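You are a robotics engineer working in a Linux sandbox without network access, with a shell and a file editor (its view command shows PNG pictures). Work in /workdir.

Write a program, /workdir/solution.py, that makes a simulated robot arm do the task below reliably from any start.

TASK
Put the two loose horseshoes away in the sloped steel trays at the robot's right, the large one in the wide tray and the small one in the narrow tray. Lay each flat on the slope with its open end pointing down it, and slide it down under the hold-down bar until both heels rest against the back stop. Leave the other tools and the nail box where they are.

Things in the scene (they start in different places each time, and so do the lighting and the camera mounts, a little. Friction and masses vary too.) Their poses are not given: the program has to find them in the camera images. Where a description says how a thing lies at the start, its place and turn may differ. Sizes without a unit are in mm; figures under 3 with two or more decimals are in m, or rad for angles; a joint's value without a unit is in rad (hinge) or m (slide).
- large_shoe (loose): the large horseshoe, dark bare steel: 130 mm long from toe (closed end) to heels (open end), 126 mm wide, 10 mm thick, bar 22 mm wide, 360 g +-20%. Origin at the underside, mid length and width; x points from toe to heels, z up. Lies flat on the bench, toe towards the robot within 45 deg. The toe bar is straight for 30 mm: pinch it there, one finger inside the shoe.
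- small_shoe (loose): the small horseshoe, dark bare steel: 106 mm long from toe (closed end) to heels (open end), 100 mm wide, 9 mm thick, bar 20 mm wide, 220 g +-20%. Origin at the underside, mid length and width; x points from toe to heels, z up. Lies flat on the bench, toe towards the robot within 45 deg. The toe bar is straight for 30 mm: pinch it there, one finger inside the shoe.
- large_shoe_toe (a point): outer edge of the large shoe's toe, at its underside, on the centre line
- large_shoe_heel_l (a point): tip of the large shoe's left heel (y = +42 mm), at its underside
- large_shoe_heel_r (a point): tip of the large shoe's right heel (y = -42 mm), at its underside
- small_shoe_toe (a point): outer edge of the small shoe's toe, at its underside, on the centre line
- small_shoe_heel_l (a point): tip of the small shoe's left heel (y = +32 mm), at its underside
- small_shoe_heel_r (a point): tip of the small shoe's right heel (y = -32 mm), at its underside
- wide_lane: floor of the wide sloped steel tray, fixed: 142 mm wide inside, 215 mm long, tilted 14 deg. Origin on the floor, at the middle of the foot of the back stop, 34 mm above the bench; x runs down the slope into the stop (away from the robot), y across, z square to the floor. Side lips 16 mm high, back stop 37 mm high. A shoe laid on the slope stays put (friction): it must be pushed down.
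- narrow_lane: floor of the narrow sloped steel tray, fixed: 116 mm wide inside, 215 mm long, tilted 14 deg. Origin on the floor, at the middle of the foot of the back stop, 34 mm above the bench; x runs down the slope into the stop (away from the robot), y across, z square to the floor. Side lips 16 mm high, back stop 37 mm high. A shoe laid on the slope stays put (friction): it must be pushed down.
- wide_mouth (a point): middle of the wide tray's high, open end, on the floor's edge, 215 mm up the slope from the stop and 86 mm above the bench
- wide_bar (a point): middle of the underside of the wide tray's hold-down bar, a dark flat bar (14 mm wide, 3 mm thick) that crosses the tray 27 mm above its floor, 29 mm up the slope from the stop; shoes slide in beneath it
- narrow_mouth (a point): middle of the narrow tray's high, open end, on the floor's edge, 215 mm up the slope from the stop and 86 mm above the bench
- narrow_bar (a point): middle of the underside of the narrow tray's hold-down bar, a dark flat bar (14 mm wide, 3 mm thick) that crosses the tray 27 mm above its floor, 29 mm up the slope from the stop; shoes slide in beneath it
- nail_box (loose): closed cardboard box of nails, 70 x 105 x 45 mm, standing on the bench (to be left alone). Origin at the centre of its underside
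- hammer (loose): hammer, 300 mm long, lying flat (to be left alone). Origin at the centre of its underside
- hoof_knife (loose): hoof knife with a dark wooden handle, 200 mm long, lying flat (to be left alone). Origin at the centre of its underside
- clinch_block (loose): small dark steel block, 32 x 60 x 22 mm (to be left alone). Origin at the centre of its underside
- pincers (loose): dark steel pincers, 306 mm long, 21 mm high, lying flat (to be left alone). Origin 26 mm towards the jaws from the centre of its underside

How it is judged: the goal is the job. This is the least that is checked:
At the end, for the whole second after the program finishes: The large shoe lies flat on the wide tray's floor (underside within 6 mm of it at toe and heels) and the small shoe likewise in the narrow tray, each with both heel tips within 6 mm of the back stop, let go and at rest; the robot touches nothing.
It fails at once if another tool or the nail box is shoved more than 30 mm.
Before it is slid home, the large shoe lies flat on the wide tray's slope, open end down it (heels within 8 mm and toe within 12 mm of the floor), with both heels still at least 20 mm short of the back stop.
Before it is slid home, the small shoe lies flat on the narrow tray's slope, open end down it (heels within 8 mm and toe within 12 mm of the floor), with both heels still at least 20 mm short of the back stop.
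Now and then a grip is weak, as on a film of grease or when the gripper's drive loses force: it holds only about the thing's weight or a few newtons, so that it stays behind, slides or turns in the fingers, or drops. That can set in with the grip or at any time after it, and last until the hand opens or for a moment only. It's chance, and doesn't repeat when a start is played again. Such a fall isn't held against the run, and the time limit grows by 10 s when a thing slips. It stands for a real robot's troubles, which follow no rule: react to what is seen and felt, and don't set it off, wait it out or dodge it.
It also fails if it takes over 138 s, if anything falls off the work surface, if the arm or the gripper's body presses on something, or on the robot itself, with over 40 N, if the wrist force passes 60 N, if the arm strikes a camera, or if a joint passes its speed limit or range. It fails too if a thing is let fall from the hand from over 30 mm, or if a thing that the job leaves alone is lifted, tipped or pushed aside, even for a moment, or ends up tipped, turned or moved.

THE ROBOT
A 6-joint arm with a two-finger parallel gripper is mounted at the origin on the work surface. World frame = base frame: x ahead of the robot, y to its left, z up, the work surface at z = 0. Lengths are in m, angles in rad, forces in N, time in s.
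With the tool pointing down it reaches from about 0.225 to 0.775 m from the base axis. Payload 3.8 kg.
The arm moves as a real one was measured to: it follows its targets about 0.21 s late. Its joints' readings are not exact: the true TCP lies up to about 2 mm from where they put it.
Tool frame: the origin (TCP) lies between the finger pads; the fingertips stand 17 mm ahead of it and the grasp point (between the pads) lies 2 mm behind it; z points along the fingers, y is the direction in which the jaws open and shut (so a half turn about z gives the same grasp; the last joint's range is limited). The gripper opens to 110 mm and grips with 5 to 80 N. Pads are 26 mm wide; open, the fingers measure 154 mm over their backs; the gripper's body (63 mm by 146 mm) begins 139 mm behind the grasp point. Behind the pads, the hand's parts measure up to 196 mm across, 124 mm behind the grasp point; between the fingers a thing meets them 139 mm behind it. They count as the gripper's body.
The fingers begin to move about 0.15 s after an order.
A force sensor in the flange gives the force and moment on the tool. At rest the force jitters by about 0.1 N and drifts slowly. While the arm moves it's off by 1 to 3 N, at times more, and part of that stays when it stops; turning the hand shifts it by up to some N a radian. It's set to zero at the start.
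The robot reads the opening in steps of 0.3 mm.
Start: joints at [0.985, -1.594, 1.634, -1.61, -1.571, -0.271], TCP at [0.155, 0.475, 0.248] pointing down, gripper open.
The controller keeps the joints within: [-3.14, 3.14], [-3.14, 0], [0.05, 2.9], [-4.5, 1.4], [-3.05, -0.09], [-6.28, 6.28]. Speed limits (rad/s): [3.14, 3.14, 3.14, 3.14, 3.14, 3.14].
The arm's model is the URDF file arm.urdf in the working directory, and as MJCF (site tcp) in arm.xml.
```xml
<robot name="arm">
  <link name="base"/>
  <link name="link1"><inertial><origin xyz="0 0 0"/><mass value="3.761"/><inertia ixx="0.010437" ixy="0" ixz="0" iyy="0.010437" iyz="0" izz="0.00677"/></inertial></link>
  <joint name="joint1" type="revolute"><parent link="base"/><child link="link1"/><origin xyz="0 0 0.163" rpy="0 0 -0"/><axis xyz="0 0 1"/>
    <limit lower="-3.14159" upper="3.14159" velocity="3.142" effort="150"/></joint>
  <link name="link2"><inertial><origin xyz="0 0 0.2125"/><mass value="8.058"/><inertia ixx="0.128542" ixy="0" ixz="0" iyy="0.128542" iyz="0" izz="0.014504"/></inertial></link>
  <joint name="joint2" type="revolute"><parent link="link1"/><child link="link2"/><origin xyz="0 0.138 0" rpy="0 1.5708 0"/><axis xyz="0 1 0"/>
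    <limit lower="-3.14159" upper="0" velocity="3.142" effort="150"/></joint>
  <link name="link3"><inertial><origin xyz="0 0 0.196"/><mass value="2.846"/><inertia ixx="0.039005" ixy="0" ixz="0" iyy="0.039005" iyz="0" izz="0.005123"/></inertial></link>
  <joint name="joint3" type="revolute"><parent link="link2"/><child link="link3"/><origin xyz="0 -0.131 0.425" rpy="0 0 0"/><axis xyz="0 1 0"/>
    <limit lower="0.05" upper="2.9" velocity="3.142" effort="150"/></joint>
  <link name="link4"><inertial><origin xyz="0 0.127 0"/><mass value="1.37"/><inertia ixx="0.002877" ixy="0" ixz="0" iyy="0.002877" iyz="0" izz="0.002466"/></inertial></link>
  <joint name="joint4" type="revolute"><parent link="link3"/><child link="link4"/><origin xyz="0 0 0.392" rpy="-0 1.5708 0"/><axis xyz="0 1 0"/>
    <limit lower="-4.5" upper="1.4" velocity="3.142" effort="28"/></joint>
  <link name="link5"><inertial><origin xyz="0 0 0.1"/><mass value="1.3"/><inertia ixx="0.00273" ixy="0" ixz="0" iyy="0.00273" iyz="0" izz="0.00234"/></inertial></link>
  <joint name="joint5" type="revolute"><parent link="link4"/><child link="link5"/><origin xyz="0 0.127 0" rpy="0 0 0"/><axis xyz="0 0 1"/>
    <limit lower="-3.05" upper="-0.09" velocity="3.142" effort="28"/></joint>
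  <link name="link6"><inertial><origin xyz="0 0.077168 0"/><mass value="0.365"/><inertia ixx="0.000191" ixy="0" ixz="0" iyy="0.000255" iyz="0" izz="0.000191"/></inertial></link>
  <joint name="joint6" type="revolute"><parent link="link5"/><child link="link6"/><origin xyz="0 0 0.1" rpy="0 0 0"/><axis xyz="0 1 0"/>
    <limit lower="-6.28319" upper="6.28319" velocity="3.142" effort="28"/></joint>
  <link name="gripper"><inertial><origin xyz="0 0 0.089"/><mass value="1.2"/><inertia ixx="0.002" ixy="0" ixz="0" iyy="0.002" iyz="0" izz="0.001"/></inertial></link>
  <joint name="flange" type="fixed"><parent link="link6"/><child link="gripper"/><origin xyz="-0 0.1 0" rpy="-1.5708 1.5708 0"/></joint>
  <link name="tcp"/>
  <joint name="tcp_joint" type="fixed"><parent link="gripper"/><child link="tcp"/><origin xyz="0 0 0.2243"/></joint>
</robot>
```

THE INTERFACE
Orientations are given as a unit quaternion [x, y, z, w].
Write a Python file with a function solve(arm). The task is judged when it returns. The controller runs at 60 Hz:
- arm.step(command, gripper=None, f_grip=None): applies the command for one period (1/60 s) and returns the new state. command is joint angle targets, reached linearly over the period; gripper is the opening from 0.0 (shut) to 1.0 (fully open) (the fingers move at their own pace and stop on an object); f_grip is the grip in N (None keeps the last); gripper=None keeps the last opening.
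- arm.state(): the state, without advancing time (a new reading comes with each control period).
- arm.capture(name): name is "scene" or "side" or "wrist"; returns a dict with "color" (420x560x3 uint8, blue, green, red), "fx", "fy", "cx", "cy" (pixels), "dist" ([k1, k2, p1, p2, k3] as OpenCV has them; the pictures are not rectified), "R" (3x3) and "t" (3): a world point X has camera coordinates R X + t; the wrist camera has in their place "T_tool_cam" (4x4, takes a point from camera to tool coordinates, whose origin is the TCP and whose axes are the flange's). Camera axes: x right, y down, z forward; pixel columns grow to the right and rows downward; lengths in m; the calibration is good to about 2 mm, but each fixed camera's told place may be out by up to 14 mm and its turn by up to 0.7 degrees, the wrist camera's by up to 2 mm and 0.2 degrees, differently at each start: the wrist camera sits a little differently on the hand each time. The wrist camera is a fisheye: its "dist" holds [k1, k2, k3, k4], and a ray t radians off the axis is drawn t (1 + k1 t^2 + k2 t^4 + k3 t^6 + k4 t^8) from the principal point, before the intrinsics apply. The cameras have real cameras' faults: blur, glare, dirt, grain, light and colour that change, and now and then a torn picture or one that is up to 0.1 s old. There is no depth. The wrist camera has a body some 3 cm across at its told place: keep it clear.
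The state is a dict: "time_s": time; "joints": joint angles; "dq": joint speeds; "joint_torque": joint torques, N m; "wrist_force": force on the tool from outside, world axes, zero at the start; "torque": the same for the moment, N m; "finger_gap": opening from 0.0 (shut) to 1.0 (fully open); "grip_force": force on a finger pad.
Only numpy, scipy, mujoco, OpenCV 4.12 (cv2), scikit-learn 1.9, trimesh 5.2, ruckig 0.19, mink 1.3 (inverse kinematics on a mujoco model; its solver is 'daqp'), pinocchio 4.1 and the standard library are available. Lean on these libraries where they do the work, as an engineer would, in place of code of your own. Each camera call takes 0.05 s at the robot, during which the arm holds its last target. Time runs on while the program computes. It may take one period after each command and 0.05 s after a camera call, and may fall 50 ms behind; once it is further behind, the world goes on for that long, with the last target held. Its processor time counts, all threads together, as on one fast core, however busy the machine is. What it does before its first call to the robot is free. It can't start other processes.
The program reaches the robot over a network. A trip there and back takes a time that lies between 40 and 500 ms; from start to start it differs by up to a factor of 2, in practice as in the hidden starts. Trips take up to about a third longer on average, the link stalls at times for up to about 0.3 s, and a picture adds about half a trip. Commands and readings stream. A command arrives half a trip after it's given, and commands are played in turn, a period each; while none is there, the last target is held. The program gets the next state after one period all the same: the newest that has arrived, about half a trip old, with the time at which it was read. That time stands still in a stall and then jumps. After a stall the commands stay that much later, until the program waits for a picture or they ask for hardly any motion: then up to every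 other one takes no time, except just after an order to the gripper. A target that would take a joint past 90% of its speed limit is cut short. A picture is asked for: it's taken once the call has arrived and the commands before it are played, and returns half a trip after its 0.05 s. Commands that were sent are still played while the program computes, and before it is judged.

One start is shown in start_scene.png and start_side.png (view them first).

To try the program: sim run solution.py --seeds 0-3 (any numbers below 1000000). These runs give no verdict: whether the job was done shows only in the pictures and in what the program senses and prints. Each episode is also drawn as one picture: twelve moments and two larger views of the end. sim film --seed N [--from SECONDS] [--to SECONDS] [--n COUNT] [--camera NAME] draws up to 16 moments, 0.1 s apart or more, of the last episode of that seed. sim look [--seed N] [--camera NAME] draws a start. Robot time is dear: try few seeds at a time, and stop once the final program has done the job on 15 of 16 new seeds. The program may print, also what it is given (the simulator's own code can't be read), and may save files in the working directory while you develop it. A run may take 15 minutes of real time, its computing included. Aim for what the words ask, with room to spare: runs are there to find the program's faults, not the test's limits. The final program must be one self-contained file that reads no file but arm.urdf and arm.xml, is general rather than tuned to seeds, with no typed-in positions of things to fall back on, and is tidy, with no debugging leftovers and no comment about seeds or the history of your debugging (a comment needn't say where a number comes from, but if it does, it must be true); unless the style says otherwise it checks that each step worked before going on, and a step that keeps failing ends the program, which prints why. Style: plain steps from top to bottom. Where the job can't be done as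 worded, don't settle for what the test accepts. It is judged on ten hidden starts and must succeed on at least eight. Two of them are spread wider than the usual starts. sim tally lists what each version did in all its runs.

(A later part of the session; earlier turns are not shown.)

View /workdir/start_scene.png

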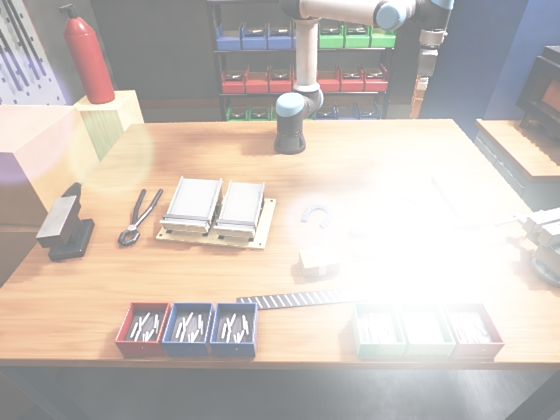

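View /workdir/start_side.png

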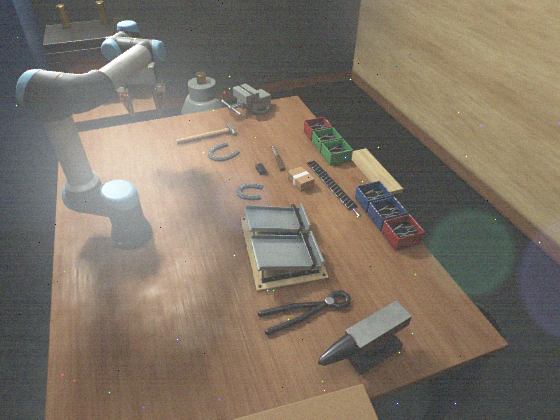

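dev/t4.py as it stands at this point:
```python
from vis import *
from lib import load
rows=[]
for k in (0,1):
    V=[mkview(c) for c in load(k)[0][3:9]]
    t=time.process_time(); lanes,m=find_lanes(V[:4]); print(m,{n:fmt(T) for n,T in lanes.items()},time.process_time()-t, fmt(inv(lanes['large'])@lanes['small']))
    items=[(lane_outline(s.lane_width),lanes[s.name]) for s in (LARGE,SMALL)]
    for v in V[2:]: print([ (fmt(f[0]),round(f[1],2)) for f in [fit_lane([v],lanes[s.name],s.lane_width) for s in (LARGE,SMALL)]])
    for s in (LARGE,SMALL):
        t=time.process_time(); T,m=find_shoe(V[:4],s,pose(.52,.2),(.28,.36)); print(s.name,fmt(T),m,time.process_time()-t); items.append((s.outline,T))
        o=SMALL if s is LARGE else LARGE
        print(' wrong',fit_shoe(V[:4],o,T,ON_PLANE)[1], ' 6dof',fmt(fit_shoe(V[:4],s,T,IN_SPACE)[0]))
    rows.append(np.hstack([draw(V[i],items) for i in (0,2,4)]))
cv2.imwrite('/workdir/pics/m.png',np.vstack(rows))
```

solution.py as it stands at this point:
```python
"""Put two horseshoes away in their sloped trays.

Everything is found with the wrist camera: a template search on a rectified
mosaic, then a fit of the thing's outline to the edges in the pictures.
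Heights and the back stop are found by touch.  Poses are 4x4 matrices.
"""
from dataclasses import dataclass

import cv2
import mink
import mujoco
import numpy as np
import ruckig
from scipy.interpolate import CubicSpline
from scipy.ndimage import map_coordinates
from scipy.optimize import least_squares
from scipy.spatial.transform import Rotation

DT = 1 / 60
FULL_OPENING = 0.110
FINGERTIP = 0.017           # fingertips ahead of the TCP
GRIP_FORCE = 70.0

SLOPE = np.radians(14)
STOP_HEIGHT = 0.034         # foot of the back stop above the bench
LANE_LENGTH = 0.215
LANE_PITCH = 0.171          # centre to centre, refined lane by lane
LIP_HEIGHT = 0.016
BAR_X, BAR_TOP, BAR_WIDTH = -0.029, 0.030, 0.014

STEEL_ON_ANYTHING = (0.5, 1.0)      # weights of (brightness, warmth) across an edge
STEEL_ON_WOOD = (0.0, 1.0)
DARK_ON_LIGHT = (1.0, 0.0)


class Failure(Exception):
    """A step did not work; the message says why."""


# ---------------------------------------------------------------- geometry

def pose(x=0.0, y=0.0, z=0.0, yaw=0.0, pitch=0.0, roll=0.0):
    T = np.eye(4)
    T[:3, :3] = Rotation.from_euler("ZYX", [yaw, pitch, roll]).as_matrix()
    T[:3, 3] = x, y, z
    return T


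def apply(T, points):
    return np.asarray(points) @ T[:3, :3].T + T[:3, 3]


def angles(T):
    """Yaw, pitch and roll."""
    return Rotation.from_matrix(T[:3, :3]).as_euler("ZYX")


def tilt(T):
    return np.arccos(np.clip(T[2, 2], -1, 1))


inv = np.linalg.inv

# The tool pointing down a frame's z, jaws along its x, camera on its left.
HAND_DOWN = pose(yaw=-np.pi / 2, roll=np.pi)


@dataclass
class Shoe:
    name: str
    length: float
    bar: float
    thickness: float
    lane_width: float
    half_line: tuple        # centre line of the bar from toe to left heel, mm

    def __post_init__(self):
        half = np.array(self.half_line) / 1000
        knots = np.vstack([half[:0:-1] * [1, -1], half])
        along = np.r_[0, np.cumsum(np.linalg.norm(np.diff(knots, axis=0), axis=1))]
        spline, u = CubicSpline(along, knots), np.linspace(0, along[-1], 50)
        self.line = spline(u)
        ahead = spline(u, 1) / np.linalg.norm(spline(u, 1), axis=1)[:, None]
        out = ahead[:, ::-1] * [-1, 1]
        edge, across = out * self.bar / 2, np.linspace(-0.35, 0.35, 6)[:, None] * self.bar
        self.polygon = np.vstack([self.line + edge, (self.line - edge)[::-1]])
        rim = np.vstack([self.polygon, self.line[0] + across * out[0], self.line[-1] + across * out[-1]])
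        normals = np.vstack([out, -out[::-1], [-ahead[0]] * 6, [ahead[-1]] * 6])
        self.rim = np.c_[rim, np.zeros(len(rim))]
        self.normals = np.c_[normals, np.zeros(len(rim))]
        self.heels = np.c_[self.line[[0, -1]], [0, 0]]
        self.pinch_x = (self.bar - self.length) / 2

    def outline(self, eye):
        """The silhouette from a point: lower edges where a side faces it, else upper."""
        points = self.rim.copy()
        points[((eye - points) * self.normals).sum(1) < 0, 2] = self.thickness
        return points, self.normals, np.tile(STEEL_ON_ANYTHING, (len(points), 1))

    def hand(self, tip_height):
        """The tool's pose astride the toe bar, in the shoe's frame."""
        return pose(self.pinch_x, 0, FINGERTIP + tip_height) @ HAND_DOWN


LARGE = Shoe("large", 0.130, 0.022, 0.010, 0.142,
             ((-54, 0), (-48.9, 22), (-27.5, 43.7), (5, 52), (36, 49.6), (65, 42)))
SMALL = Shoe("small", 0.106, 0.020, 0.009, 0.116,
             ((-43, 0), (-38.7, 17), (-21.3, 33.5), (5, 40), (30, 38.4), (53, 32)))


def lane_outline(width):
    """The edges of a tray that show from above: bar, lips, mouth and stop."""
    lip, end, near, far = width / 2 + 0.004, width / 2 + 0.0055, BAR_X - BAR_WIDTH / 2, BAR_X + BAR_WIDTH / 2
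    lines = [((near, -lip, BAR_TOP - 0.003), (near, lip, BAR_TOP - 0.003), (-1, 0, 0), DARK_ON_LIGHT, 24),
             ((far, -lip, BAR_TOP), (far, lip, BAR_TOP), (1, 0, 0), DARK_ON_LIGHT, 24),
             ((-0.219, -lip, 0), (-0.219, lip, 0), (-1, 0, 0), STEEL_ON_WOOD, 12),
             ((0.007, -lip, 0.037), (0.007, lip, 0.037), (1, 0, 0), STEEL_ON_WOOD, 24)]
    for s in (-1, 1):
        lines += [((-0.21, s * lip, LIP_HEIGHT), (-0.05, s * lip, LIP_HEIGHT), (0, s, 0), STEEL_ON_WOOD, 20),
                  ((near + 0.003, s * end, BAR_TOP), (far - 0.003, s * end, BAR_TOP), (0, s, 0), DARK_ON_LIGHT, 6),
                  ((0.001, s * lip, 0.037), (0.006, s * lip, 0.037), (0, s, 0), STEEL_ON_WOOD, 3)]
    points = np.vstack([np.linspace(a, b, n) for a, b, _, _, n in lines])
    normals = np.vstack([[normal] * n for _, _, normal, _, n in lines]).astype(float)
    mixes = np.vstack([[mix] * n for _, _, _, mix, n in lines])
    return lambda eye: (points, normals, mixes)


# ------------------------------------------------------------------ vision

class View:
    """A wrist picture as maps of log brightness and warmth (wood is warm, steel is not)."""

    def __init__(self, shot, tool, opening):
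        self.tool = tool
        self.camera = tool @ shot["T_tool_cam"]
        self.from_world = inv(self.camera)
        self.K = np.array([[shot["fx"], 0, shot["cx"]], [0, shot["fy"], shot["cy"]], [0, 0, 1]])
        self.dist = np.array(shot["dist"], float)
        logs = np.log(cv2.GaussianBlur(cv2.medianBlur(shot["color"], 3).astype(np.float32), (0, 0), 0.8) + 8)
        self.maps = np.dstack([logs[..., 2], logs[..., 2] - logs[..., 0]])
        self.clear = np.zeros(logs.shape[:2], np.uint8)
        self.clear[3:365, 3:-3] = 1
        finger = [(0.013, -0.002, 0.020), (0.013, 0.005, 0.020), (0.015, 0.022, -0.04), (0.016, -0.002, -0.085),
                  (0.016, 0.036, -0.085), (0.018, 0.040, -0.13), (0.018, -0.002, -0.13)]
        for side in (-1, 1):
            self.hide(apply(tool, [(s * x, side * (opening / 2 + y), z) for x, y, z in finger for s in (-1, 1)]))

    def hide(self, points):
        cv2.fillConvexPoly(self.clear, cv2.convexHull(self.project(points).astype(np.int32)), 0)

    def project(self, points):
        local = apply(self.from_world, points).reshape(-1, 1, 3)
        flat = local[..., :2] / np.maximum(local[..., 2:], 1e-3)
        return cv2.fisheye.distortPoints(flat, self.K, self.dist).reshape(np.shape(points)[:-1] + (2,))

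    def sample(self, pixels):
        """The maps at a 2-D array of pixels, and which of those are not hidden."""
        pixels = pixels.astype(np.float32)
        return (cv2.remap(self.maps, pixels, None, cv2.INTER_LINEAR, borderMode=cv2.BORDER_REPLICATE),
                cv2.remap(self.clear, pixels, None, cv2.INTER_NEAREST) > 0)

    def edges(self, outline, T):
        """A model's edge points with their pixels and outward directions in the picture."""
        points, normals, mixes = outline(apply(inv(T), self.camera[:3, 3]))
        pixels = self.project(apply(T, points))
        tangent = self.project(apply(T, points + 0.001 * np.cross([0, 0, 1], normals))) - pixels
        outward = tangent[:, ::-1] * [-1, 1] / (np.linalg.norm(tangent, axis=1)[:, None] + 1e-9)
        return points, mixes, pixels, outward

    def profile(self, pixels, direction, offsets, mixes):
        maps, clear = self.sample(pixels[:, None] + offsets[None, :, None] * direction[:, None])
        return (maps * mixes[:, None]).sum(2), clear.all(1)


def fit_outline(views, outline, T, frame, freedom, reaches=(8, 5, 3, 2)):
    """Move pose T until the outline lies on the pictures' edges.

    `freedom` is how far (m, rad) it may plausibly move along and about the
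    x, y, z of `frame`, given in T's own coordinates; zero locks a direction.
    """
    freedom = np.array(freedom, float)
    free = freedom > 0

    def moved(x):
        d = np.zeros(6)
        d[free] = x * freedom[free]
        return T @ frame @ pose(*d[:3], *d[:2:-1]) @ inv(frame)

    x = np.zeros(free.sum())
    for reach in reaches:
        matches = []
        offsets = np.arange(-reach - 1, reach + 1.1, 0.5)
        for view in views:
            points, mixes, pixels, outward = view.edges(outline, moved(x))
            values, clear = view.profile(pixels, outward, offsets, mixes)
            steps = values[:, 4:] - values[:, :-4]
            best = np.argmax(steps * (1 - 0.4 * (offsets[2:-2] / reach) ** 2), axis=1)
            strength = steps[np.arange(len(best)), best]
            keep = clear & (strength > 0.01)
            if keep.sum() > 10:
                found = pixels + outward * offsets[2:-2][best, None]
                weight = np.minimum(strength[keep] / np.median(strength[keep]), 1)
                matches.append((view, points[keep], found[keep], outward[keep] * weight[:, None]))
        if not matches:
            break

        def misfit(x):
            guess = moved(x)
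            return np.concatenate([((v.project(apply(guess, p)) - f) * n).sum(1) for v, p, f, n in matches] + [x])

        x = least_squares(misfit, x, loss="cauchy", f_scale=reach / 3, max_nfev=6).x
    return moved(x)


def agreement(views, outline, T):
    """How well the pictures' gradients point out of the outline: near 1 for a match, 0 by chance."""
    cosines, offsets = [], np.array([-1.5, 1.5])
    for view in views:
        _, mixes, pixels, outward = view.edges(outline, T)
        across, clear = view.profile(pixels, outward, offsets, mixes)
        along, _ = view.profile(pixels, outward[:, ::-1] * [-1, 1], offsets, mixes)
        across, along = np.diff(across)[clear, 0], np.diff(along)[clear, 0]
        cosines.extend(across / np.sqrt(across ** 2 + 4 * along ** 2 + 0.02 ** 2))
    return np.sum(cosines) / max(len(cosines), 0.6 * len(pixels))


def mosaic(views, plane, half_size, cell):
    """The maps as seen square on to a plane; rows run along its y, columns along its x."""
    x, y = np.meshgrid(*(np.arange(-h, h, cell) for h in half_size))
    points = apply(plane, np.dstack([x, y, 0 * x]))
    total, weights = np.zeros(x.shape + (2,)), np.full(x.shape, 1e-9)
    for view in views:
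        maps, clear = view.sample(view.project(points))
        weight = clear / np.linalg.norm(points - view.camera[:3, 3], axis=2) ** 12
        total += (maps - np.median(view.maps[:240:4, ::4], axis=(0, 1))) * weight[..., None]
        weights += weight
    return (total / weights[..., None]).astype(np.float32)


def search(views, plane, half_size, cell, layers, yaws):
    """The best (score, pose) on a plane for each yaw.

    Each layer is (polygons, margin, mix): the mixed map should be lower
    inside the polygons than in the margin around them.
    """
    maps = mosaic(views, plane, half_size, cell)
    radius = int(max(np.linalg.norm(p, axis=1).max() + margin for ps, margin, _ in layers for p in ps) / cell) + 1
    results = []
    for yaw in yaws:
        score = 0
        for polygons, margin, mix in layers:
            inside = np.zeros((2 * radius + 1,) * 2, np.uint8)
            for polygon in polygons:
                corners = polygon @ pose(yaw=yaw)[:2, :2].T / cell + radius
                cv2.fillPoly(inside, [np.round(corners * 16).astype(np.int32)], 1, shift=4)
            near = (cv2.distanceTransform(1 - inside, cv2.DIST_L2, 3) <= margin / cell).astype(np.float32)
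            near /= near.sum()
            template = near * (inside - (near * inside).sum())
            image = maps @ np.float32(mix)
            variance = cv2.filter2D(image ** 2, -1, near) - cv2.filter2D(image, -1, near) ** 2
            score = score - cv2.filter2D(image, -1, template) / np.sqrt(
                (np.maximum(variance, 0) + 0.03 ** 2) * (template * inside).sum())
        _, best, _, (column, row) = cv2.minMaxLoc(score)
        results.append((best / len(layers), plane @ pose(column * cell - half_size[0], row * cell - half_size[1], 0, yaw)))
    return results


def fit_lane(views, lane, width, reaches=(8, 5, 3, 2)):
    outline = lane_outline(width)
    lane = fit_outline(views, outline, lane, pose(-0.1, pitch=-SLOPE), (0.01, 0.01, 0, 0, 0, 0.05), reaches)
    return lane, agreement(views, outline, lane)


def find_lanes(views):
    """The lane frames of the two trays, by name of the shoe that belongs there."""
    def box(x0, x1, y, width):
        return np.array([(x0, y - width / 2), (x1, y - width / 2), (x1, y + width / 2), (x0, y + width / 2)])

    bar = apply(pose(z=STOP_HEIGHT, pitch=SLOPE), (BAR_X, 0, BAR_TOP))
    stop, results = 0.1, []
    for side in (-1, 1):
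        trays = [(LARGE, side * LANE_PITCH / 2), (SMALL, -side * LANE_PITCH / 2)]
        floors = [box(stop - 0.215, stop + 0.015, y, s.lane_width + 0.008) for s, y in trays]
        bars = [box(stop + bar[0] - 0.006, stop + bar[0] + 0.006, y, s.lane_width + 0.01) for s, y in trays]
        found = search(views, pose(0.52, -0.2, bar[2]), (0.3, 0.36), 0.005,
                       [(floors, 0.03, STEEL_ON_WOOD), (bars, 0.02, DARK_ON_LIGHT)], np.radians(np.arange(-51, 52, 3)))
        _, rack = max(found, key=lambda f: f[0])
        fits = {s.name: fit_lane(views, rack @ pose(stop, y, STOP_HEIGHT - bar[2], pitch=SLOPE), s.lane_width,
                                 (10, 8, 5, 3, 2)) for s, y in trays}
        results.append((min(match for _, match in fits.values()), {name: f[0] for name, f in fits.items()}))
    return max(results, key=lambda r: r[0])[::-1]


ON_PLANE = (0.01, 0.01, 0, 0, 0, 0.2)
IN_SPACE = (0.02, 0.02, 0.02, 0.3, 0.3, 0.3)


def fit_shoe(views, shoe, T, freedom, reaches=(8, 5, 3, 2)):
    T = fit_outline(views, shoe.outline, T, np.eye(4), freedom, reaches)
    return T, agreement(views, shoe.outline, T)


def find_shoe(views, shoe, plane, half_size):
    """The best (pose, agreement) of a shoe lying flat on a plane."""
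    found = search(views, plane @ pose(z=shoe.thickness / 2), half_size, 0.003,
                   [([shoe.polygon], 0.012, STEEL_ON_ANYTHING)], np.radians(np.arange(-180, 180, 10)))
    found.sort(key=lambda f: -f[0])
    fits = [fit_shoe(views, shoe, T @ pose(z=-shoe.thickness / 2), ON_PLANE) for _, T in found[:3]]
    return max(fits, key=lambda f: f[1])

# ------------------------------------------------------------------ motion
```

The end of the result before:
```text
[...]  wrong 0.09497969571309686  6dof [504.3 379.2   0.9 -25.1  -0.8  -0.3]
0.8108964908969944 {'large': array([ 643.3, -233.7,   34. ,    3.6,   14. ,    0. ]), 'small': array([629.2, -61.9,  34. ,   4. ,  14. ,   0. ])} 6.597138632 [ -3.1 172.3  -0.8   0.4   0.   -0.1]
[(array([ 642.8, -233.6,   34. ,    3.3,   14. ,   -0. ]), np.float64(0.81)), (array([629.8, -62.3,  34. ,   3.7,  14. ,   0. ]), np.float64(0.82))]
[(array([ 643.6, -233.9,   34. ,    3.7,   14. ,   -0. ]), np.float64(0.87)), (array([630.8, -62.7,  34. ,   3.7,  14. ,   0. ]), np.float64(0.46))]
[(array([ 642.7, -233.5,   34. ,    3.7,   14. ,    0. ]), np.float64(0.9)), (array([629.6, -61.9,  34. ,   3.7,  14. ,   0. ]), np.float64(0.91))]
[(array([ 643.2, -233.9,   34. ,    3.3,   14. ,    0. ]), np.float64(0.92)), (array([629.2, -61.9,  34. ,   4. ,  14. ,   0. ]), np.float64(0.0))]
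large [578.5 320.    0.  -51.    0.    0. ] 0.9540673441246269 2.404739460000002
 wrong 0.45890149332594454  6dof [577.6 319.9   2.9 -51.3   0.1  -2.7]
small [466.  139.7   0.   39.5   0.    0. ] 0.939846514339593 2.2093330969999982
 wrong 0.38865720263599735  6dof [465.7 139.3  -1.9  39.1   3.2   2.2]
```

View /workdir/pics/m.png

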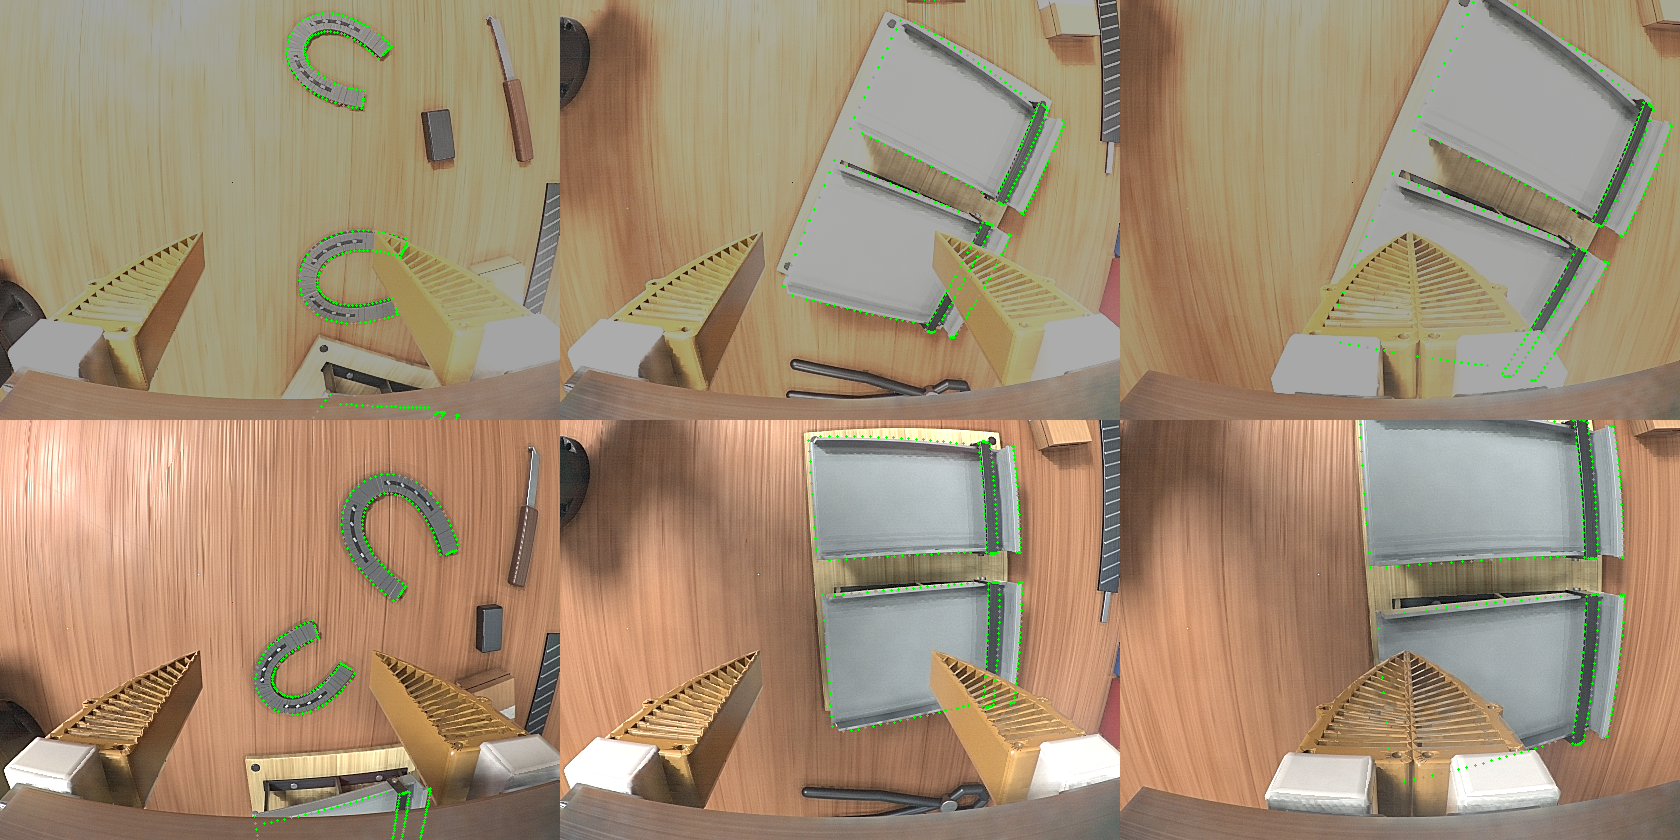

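```bash
cd /workdir; python - <<'EOF'
s=open('solution.py').read()
s=s.replace('''def lane_outline(width):
    """The edges of a tray that show from above: bar, lips, mouth and stop."""''','''def lane_outline(width, whole=True):
    """The edges of a tray that show from above: bar and stop, and if whole, lips and mouth."""''')
s=s.replace('''             ((-0.219, -lip, 0), (-0.219, lip, 0), (-1, 0, 0), STEEL_ON_WOOD, 12),
''','')
s=s.replace('''        lines += [((-0.21, s * lip, LIP_HEIGHT), (-0.05, s * lip, LIP_HEIGHT), (0, s, 0), STEEL_ON_WOOD, 20),
                  ((near''','''        lines += [((near''')
s=s.replace('''(0, s, 0), STEEL_ON_WOOD, 3)]
''','''(0, s, 0), STEEL_ON_WOOD, 4)]
    if whole:
        lines += [((-0.21, s * lip, LIP_HEIGHT), (-0.05, s * lip, LIP_HEIGHT), (0, s, 0), STEEL_ON_WOOD, 20) for s in (-1, 1)]
        lines += [((-0.219, -lip, 0), (-0.219, lip, 0), (-1, 0, 0), STEEL_ON_WOOD, 12)]
''')
a=s.index('def fit_lane'); b=s.index('def find_lanes')
s=s[:a]+'''def fit_lane(views, lane, width, reaches=(6, 3)):
    """Bar and stop first: in bright light the lips fade into the base plate."""
    level, freedom = pose(BAR_X, pitch=-SLOPE), (0.01, 0.01, 0, 0, 0, 0.05)
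    lane = fit_outline(views, lane_outline(width, whole=False), lane, level, freedom, reaches)
    lane = fit_outline(views, lane_outline(width), lane, level, freedom, (2, 2))
    return lane, agreement(views, lane_outline(width), lane)


'''+s[b:]
s=s.replace("(10, 8, 5, 3, 2)","(10, 6, 3)")
s=s.replace('''    return np.asarray(points) @ T[:3, :3].T + T[:3, 3]''','''    return np.einsum("ij,...j->...i", T[:3, :3], points) + T[:3, 3]''')
s=s.replace("DT = 1 / 60\n","cv2.setNumThreads(1)\n\nDT = 1 / 60\n")
open('solution.py','w').write(s)
EOF
python dev/t4.py; OMP_NUM_THREADS=1 OPENBLAS_NUM_THREADS=1 python -m cProfile -s tottime dev/t4.py | cut -c1-160| head -50; env | grep -i thread
```

```text
0.7127597305477444 {'large': array([ 606. , -309. ,   34. ,  -22.6,   14. ,    0. ]), 'small': array([ 673.4, -156.1,   34. ,  -24.2,   14. ,    0. ])} 6.213757771999999 [  3.4 167.    0.9  -1.5   0.    0.4]
[(array([ 605.4, -308.6,   34. ,  -22.8,   14. ,   -0. ]), np.float64(0.88)), (array([ 673.1, -155.9,   34. ,  -24.2,   14. ,   -0. ]), np.float64(0.75))]
[(array([ 606.2, -309.2,   34. ,  -22.2,   14. ,   -0. ]), np.float64(0.74)), (array([ 673.7, -156.6,   34. ,  -24. ,   14. ,   -0. ]), np.float64(0.8))]
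[(array([ 604.8, -308.2,   34. ,  -23.2,   14. ,   -0. ]), np.float64(0.82)), (array([ 672.2, -155.6,   34. ,  -24.1,   14. ,    0. ]), np.float64(0.89))]
[(array([ 606.1, -308.9,   34. ,  -22.2,   14. ,   -0. ]), np.float64(0.77)), (array([ 673.1, -156.3,   34. ,  -23.7,   14. ,   -0. ]), np.float64(0.66))]
large [534.  107.3   0.   -0.8   0.    0. ] 0.9666251220079507 1.7481488509999998
 wrong 0.4587604228339662  6dof [534.4 106.9  -2.6  -0.2  -1.   -0.3]
small [504.3 379.4   0.  -24.9   0.    0. ] 0.9555131067053588 1.8345715599999988
 wrong 0.09497969571309686  6dof [504.3 379.2   0.9 -25.1  -0.8  -0.3]
0.8107199774095808 {'large': array([ 643.3, -233.8,   34. ,    3.6,   14. ,    0. ]), 'small': array([629.2, -61.9,  34. ,   4.1,  14. ,   0. ])} 4.923630021999999 [ -3.1 172.4  -0.8   0.4   0.   -0.1]
[(array([ 642.9, -233.6,   34. ,    3.3,   14. ,    0. ]), np.float64(0.84)), (array([629.8, -62.2,  34. ,   3.8,  14. ,   0. ]), np.float64(0.82))]
[(array([ 643.6, -234. ,   34. ,    3.7,   14. ,    0. ]), np.float64(0.87)), (array([630.7, -62.7,  34. ,   3.8,  14. ,  -0. ]), np.float64(0.46))]
[(array([ 642.7, -233.6,   34. ,    3.7,   14. ,    0. ]), np.float64(0.9)), (array([629.6, -61.8,  34. ,   3.7,  14. ,   0. ]), np.float64(0.91))]
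[(array([ 643.2, -233.8,   34. ,    3.4,   14. ,    0. ]), np.float64(0.92)), (array([629.2, -61.9,  34. ,   4.1,  14. ,   0. ]), np.float64(0.0))]
large [578.5 320.    0.  -51.    0.    0. ] 0.9540673441246269 1.7190883009999993
 wrong 0.4581514258420126  6dof [577.6 319.9   2.9 -51.3   0.1  -2.7]
small [466.  139.7   0.   39.5   0.    0. ] 0.939846514339593 1.7484792530000028
 wrong 0.38864274681300875  6dof [465.7 139.3  -1.9  39.1   3.2   2.2]
0.7127597305477444 {'large': array([ 606. , -309. ,   34. ,  -22.6,   14. ,    0. ]), 'small': array([ 673.4, -156.1,   34. ,  -24.2,   14. ,    0. ])} 6.678171
[(array([ 605.4, -308.6,   34. ,  -22.8,   14. ,   -0. ]), np.float64(0.88)), (array([ 673.1, -155.9,   34. ,  -24.2,   14. ,   -0. ]), np.float64(0.75))]
[(array([ 606.2, -309.2,   34. ,  -22.2,   14. ,   -0. ]), np.float64(0.74)), (array([ 673.7, -156.6,   34. ,  -24. ,   14. ,   -0. ]), np.float64(0.8))]
[(array([ 604.8, -308.2,   34. ,  -23.2,   14. ,   -0. ]), np.float64(0.82)), (array([ 672.2, -155.6,   34. ,  -24.1,   14. ,    0. ]), np.float64(0.89))]
[(array([ 606.1, -308.9,   34. ,  -22.2,   14. ,   -0. ]), np.float64(0.77)), (array([ 673.1, -156.3,   34. ,  -23.7,   14. ,   -0. ]), np.float64(0.66))]
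large [534.  107.3   0.   -0.8   0.    0. ] 0.9666251220079507 2.680204561
 wrong 0.4587604228339662  6dof [534.4 106.9  -2.6  -0.2  -1.   -0.3]
small [504.3 379.4   0.  -24.9   0.    0. ] 0.9555131067053588 2.219790606
 wrong 0.09497969571309686  6dof [504.3 379.2   0.9 -25.1  -0.8  -0.3]
0.8107199774095808 {'large': array([ 643.3, -233.8,   34. ,    3.6,   14. ,    0. ]), 'small': array([629.2, -61.9,  34. ,   4.1,  14. ,   0. ])} 6.829350626999
[(array([ 642.9, -233.6,   34. ,    3.3,   14. ,    0. ]), np.float64(0.84)), (array([629.8, -62.2,  34. ,   3.8,  14. ,   0. ]), np.float64(0.82))]
[(array([ 643.6, -234. ,   34. ,    3.7,   14. ,    0. ]), np.float64(0.87)), (array([630.7, -62.7,  34. ,   3.8,  14. ,  -0. ]), np.float64(0.46))]
[(array([ 642.7, -233.6,   34. ,    3.7,   14. ,    0. ]), np.float64(0.9)), (array([629.6, -61.8,  34. ,   3.7,  14. ,   0. ]), np.float64(0.91))]
[(array([ 643.2, -233.8,   34. ,    3.4,   14. ,    0. ]), np.float64(0.92)), (array([629.2, -61.9,  34. ,   4.1,  14. ,   0. ]), np.float64(0.0))]
large [578.5 320.    0.  -51.    0.    0. ] 0.9540673441246269 2.1516662370000006
 wrong 0.4581514258420126  6dof [577.6 319.9   2.9 -51.3   0.1  -2.7]
small [466.  139.7   0.   39.5   0.    0. ] 0.939846514339593 1.7732570540000019
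 wrong 0.38864274681300875  6dof [465.7 139.3  -1.9  39.1   3.2   2.2]
         1549603 function calls (1530562 primitive calls) in 26.489 seconds

   Ordered by: internal time

   ncalls  tottime  percall  cumtime  percall filename:lineno(function)
     1272   19.347    0.015   19.347    0.015 {filter2D}
       12    0.537    0.045    0.537    0.045 {GaussianBlur}
     5553    0.450    0.000    0.621    0.000 solution.py:44(pose)
        8    0.352    0.044   20.356    2.545 solution.py:243(search)
    20881    0.249    0.000    0.249    0.000 {method 'reduce' of 'numpy.ufunc' objects}
    15684    0.226    0.000    0.226    0.000 {built-in method numpy._core._multiarray_umath.c_einsum}
    15684    0.222    0.000    0.492    0.000 solution.py:51(apply)
     4506    0.218    0.000    0.953    0.000 solution.py:187(moved)
     7506    0.188    0.000    0.609    0.000 solution.py:154(project)
     7506    0.166    0.000    0.166    0.000 {distortPoints}
     5214    0.160    0.000    0.299    0.000 _linalg.py:557(inv)
     1660    0.118    0.000    0.118    0.000 {remap}
      606    0.116    0.000    0.116    0.000 {built-in method marshal.loads}
        1    0.102    0.102    0.102    0.102 {imwrite}
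   110/91    0.100    0.001    0.186    0.002 {built-in method _imp.exec_dynamic}
  110/107    0.100    0.001    0.104    0.001 {built-in method _imp.create_dynamic}
      798    0.098    0.000    0.261    0.000 solution.py:173(profile)
     3896    0.097    0.000    1.525    0.000 solution.py:210(misfit)
      724    0.084    0.000    0.183    0.000 _decomp_svd.py:16(svd)
       68    0.080    0.001    3.841    0.056 solution.py:178(fit_outline)
      180    0.072    0.000    2.353    0.013 trf.py:415(trf_no_bounds)
      903    0.070    0.000    1.635    0.002 _numdiff.py:278(approx_derivative)
        8    0.070    0.009    0.355    0.044 solution.py:230(mosaic)
     5183    0.069    0.000    0.148    0.000 _linalg.py:2623(norm)
     5603    0.065    0.000    0.083    0.000 _twodim_base_impl.py:176(eye)
    19269    0.065    0.000    0.065    0.000 {method 'astype' of 'numpy.ndarray' objects}
      903    0.055    0.000    1.337    0.001 _numdiff.py:663(_dense_difference)
```

```bash
cd /workdir; python - <<'EOF'
s=open('solution.py').read()
s=s.replace("from scipy.ndimage import map_coordinates\n","").replace("from scipy.interpolate","from scipy import fft\nfrom scipy.interpolate")
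a=s.index('    results = []\n    for yaw in yaws'); b=s.index('        _, best, _, (column')
s=s[:a]+'''    rows, columns = maps.shape[:2]
    size = [fft.next_fast_len(n + radius, real=True) for n in (rows, columns)]
    spectra = [fft.rfft2([image, image ** 2], size) for image in (maps @ np.float32(mix) for _, _, mix in layers)]

    def correlate(spectrum, kernel):
        full = fft.irfft2(spectrum * fft.rfft2(kernel[::-1, ::-1], size), size)
        return full[..., radius:radius + rows, radius:radius + columns]

    results = []
    for yaw in yaws:
        score = 0
        for (polygons, margin, _), spectrum in zip(layers, spectra):
            inside = np.zeros((2 * radius + 1,) * 2, np.uint8)
            for polygon in polygons:
                corners = polygon @ pose(yaw=yaw)[:2, :2].T / cell + radius
                cv2.fillPoly(inside, [np.round(corners * 16).astype(np.int32)], 1, shift=4)
            near = (cv2.distanceTransform(1 - inside, cv2.DIST_L2, 3) <= margin / cell).astype(np.float32)
            near /= near.sum()
            template = near * (inside - (near * inside).sum())
            mean, square = correlate(spectrum, near)
            spread = np.sqrt((np.maximum(square - mean ** 2, 0) + 0.03 ** 2) * (template * inside).sum())
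            score = score - correlate(spectrum[0], template) / spread
'''+s[b:]
s=s.replace("(0.3, 0.36), 0.005,","(0.3, 0.36), 0.006,").replace("np.arange(-51, 52, 3)","np.arange(-52, 53, 4)")
open('solution.py','w').write(s)
EOF
python dev/t4.py | grep -v '^\['
cat >> solution.py <<'EOF'

class Robot:
    """Straight-line tool moves, with or without a guard that stops them."""

    def __init__(self, arm):
        self.arm = arm
        self.state = arm.state()
        model = mujoco.MjModel.from_xml_path("arm.xml")
        self.target, self.reading = mink.Configuration(model), mink.Configuration(model)
        self.target.update(np.array(self.state["joints"]))
        self.task = mink.FrameTask("tcp", "site", position_cost=1.0, orientation_cost=1.0)
        self.limits = [mink.ConfigurationLimit(model)]

    @property
    def commanded(self):
        return self.target.get_transform_frame_to_world("tcp", "site").as_matrix()

    @property
    def tool(self):
        self.reading.update(np.array(self.state["joints"]))
        return self.reading.get_transform_frame_to_world("tcp", "site").as_matrix()

    @property
    def opening(self):
        return self.state["finger_gap"] * FULL_OPENING

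    @property
    def force(self):
        return np.array(self.state["wrist_force"])

    def step(self, T=None, **gripper):
        if T is not None:
            self.task.set_target(mink.SE3.from_matrix(T))
            velocity = mink.solve_ik(self.target, [self.task], DT, "daqp", 1e-9, limits=self.limits)
            self.target.integrate_inplace(velocity / max(1, np.abs(velocity).max() / 2.5), DT)
        self.state = self.arm.step(self.target.q, **gripper)

    def settle(self):
        """Hold until the readings show that the arm has caught up and stands still."""
        for _ in range(150):
            self.step()
            behind = np.abs(self.state["joints"] - self.target.q).max()
            if behind < 0.0015 and np.abs(self.state["dq"]).max() < 0.01:
                return

    def move(self, goal, speed=0.4, guard=None):
        """Go to a pose; False if the guard stopped the move first."""
        start = self.commanded
        shift = goal[:3, 3] - start[:3, 3]
        turn = Rotation.from_matrix(start[:3, :3].T @ goal[:3, :3]).as_rotvec()
        length = max(np.linalg.norm(shift), 0.25 * np.linalg.norm(turn), 1e-4)
        plan, profile = ruckig.InputParameter(1), ruckig.Trajectory(1)
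        plan.target_position = [length]
        plan.max_velocity, plan.max_acceleration, plan.max_jerk = [speed], [1.0], [6.0]
        ruckig.Ruckig(1).calculate(plan, profile)
        for t in np.arange(DT, profile.duration + DT, DT):
            share = profile.at_time(min(t, profile.duration))[0][0] / length
            T = np.eye(4)
            T[:3, :3] = start[:3, :3] @ Rotation.from_rotvec(share * turn).as_matrix()
            T[:3, 3] = start[:3, 3] + share * shift
            self.step(T)
            if guard and guard():
                return False
        return True

    def feel(self, direction, distance, limit=6.0, lead=0.003):
        """Creep until the force against the move passes the limit.

        The target never leads the last reading by more than `lead`, however
        slow the link is.  Returns the pose at contact, or None.
        """
        self.settle()
        start, rest, sent = self.commanded, self.force, 0.0
        deadline = self.state["time_s"] + 3 + 1.5 * distance / lead
        while self.state["time_s"] < deadline:
            done = (self.tool[:3, 3] - start[:3, 3]) @ direction
            if (rest - self.force) @ direction > limit:
                return pose(*direction * done) @ start
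            if done > distance - 0.0003:
                break
            sent = max(sent, min(sent + 2 * lead * DT, done + lead, distance))
            self.step(pose(*direction * sent) @ start)
        return None

    def set_opening(self, opening):
        self.step(gripper=opening / FULL_OPENING, f_grip=GRIP_FORCE)

    def wait_for_fingers(self, opening):
        for _ in range(180):
            self.step()
            if abs(self.opening - opening) < 0.002:
                return
        raise Failure("the fingers do not open")

    def grip(self):
        """Shut the fingers and wait until they have stopped."""
        before, history = self.opening, []
        self.set_opening(0.0)
        while len(history) < 180:
            self.step()
            history.append((self.state["time_s"], self.opening))
            if self.opening < before - 0.003 and self.opening > next(
                    (gap for t, gap in history[::-1] if t < history[-1][0] - 0.25), before) - 0.0004:
                break

    def look(self):
        self.settle()
        shot = self.arm.capture("wrist")
        self.step()
        return View(shot, self.tool, self.opening)

# ------------------------------------------------------------------- steps
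EOF
cat > dev/harness.py <<'EOF'


# ---- dev harness
import pickle as _pk, time as _tm, os as _os, traceback as _tb
_solve = solve
_print = print
class _Rec:
    def __init__(s, arm): s.arm=arm; s.log=[]; s.shots=[]; s.g=None; s.last=arm.state(); s.hook=globals().get('HOOK')
    def state(s): return s.arm.state()
    def step(s,q,**k):
        if s.hook: k=s.hook(s,k)
        s.last=s.arm.step(q,**k); s.log.append((np.array(q),s.last,k)); return s.last
    def capture(s,n):
        c=dict(s.arm.capture(n)); c['t']=s.arm.state()['time_s']; s.shots.append(c); return c
_vi=View.__init__
def _vinit(self,shot,tool,opening):
    shot['T']=tool; shot['gap']=opening/.11; _vi(self,shot,tool,opening)
View.__init__=_vinit
def solve(arm):
    global print
    r=_Rec(arm)
    np.set_printoptions(suppress=True,precision=4,linewidth=200)
    print=lambda *a:_print('%.1f'%r.last['time_s'],*a)
    try: _solve(r)
    except Exception: _print(_tb.format_exc())
    k='%d'%(_tm.time()*100%1e7); _pk.dump((r.shots,r.log),open(f'data/s_{k}_x.pkl','wb')); _print('log',k)
EOF
cp solution.py dev/base.py; cat dev/base.py - dev/harness.py > dev/try.py <<'EOF'
def f6(T): return np.r_[T[:3,3]*1e3,np.degrees(angles(T))].round(1)
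def solve(arm):
    r=Robot(arm); views=[]
    for y in (.25,.03,-.19,-.38):
        r.move(pose(.5,y,.3)@HAND_DOWN); views.append(r.look())
    lanes,m=find_lanes(views); r.step(); print(m,[f6(T) for T in lanes.values()])
    for shoe in (LARGE,SMALL):
        lane=lanes[shoe.name]
        T,m=find_shoe(views,shoe,pose(.52,.2),(.28,.36)); print(f6(T),m)
        r.set_opening(shoe.bar+.024)
        r.move(T@pose(z=.16)@shoe.hand(0)); r.move(T@shoe.hand(.05)); v=r.look()
        print('6dof',f6(fit_shoe([v],shoe,T,IN_SPACE)[0]))
        T,m=fit_shoe([v],shoe,T,ON_PLANE); print(f6(T),m)
        r.move(T@shoe.hand(.005),.1); c=r.feel(np.array([0,0,-1.]),.01,4,.002); print('touch',f6(c),r.force)
        for i in range(60): r.step()
        print('held',f6(r.commanded),f6(r.tool),r.force)
        r.move(pose(z=.001)@c); r.settle(); print(r.force); r.grip(); print('grip',r.opening,r.state['grip_force'],r.force,r.state['torque'])
        grasp=shoe.hand(.001)
        r.move(pose(z=.135)@r.commanded,.25); v=r.look(); print('lift',r.opening,r.state['grip_force'],r.force,r.state['torque'])
        H,m=fit_shoe([v],shoe,v.tool@inv(grasp),IN_SPACE); print('inhand',f6(grasp@inv(v.tool)@H),m)
        at=lambda x,z: lane@pose(x-shoe.length/2,0,z)
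        r.move(at(-.055,.06)@grasp,.3); v=r.look(); print('hover',r.opening,r.state['grip_force'],r.force,r.state['torque'])
        H,m=fit_shoe([v],shoe,v.tool@inv(grasp),IN_SPACE); print('inhand',f6(grasp@inv(v.tool)@H),m)
        L,m=fit_lane([v],lane,shoe.lane_width); print('lane',f6(inv(lane)@L),m)
        r.move(at(-.055,.012)@grasp,.1); c=r.feel(-lane[:3,2],.02,6,.002); print('touch',f6(inv(lane)@c@inv(grasp)),r.force)
        r.move(c@pose(z=-.0005)); r.settle(); r.set_opening(shoe.bar+.012); r.wait_for_fingers(shoe.bar+.012)
        r.move(r.commanded@pose(z=-.001)); v=r.look(); print(r.force)
        H,m=fit_shoe([v],shoe,at(-.055,0),ON_PLANE); print('laid',f6(inv(lane)@H),m)
        r.move(pose(*lane[:3,0]*.05)@r.commanded,.04); c=r.feel(lane[:3,0],.02,7,.002); print('stop',f6(inv(lane)@c@inv(grasp)),r.force)
        for i in range(60): r.step()
        print('held',f6(inv(lane)@r.commanded@inv(grasp)),r.force)
        r.move(pose(*lane[:3,0]*-.006)@c); r.move(r.commanded@pose(z=-.06)); v=r.look()
        H,m=fit_shoe([v],shoe,at(0,0),ON_PLANE); L,m2=fit_lane([v],lane,shoe.lane_width); print('end',f6(inv(L)@H),m,m2)
        r.move(pose(z=.05)@r.commanded)
EOF
sim run dev/try.py --seeds 2
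```

```text
0.7127383695823474 {'large': array([ 606. , -309. ,   34. ,  -22.6,   14. ,    0. ]), 'small': array([ 673.4, -156.1,   34. ,  -24.2,   14. ,    0. ])} 0.763094766 [  3.4 167.    0.9  -1.5   0.    0.4]
large [534.  107.3   0.   -0.8   0.    0. ] 0.9666251220079507 0.5000808729999999
 wrong 0.4587604228339662  6dof [534.4 106.9  -2.6  -0.2  -1.   -0.3]
small [504.3 379.4   0.  -24.9   0.    0. ] 0.9555131067053588 0.31131280299999986
 wrong 0.09497969571309686  6dof [504.3 379.2   0.9 -25.1  -0.8  -0.3]
0.8106113309733614 {'large': array([ 643.3, -233.7,   34. ,    3.7,   14. ,    0. ]), 'small': array([629.2, -62. ,  34. ,   4.1,  14. ,   0. ])} 0.8344157479999996 [ -3.  172.3  -0.8   0.4   0.   -0.1]
large [578.5 320.    0.  -51.    0.    0. ] 0.9540673441246269 0.33979225199999963
 wrong 0.4581514258420126  6dof [577.6 319.9   2.9 -51.3   0.1  -2.7]
small [466.  139.7   0.   39.5   0.    0. ] 0.939846514339593 0.33724050100000014
 wrong 0.38864274681300875  6dof [465.7 139.3  -1.9  39.1   3.2   2.2]
seed 2: ran (75.33 s, 0.54 s of it while the program computed)
  peaks (forces smoothed over 0.04 s; joint_speed as a share of its limit): {'wrist_N': 23.3, 'joint_speed': 0.34}
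  printed:
    9.5 0.801585222569069 [array([ 563.3, -411.8,   34. ,  -22. ,   14. ,    0. ]), array([ 626.3, -253.4,   34. ,  -21.6,   14. ,    0. ])]
    9.5 [589.8  48.7   0.   16.2   0.    0. ] 0.9299289698269113
    13.3 6dof [587.3  47.4   1.2  18.9  -5.4   6.8]
    13.3 [588.6  48.1   0.   16.    0.    0. ] 0.718283808706356
    16.7 touch [536.7  33.3  16.3 -74.    0.  180. ] [-1.5323  1.0074  5.0089]
    17.7 held [536.7  33.3  14.3 -74.    0.  180. ] [ 537.1   33.2   15.4  -74.    -0.1 -179.9] [-8.4274  1.673  20.9315]
    18.4 [-0.3191  1.2888  0.3716]
    19.2 grip 0.018895113122171948 64.26045913249254 [-1.2931  1.8215  1.0382] [-0.0426  0.3269  0.0025]
    21.3 lift 0.018895113122171948 64.31554265320301 [ 0.0895  1.2756 -3.5475] [-0.0583  0.1285 -0.0277]
    21.3 inhand [ 0.3 -0.3 -2.   0.  -1.4  0.3] 0.9646099723628871
    24.3 hover 0.018895113122171948 64.31081285700202 [ 0.2791 -0.045  -2.78  ] [-0.2847 -0.6985  0.0007]
    24.3 inhand [ 0.4 -3.3 -6.2  5.5 -4.5 -4.1] 0.5384148707692893
    24.3 lane [-0.5 -1.8 -0.1 -0.   0.   0. ] 0.7523795133382478
    29.5 touch [-120.    -0.    -1.1   -0.     0.     0. ] [-0.4847  0.2863  3.2619]
    31.7 [ 0.2061 -0.0966 -0.2569]
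    31.7 laid [-118.9   -3.3    0.     0.1    0.     0. ] 0.2779975704441159
    37.2 stop [-60.1   0.    0.4  -0.    0.    0. ] [-6.9408  3.2347  3.797 ]
    38.2 held [-58.1   0.    0.4  -0.    0.    0. ] [-12.3658   6.0823   8.6164]
    40.5 end [-65.   -1.8   0.2   0.6  -0.    0. ] 0.39784722257319227 0.5771084126045277
    41.1 [442.6 332.4   0.  -32.8   0.    0. ] 0.9203928652670932
    45.8 6dof [439.1 332.    0.  -29.8  -5.5   6.8]
    45.8 [439.8 332.3   0.  -32.7   0.    0. ] 0.9214421154401505
    49.2 touch [ 403.6  355.5   16.4 -122.7   -0.   180. ] [-1.0834 -0.9742  3.4316]
    50.2 held [ 403.6  355.5   14.5 -122.7   -0.   180. ] [ 403.9  355.7   15.5 -122.6    0.1 -179.9] [-6.9213 -4.4736 19.8758]
    50.9 [ 0.0476 -0.1936  0.0942]
    51.7 grip 0.01723764705882353 61.80683830752969 [-0.7521 -0.0909  1.201 ] [0.185  0.3457 0.0329]
    53.9 lift 0.01723764705882353 64.70256214030087 [-0.2495 -0.1567 -3.4506] [0.0485 0.055  0.012 ]
    53.9 inhand [ 0.1 -0.6 -1.4 -0.8 -1.1 -1.9] 0.8947235488594207
    57.4 hover 0.01723764705882353 64.6871788892895 [-0.2036 -0.4261 -3.2237] [-0.2702 -0.6975  0.0054]
    57.4 inhand [  1.3  -2.5   1.1   1.6 -10.1 -11.9] 0.5582449515281812
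    57.4 lane [-1.8 -0.6 -0.4 -0.2  0.   0.1] 0.7592625296440888
    62.6 touch [-108.    -0.    -1.3   -0.     0.     0. ] [-0.264  -0.0306  4.1356]
    64.8 [ 1.0969 -0.7619 -0.5695]
    64.8 laid [-109.3   -3.4    0.    -3.1    0.    -0. ] 0.2520191362175255
    69.9 stop [-49.1   0.    0.2  -0.    0.   -0. ] [-7.4848  2.2095  3.5045]
    70.9 held [-47.2   0.    0.2  -0.    0.   -0. ] [-12.923    5.0035   8.782 ]
    73.1 end [-52.2  -8.1   0.5   2.4   0.   -0. ] 0.3984604198787393 0.5192625861314001
    log 1786489
seed 2 drawn, picture: /workdir/pics/film_3_2.png
1 run
```

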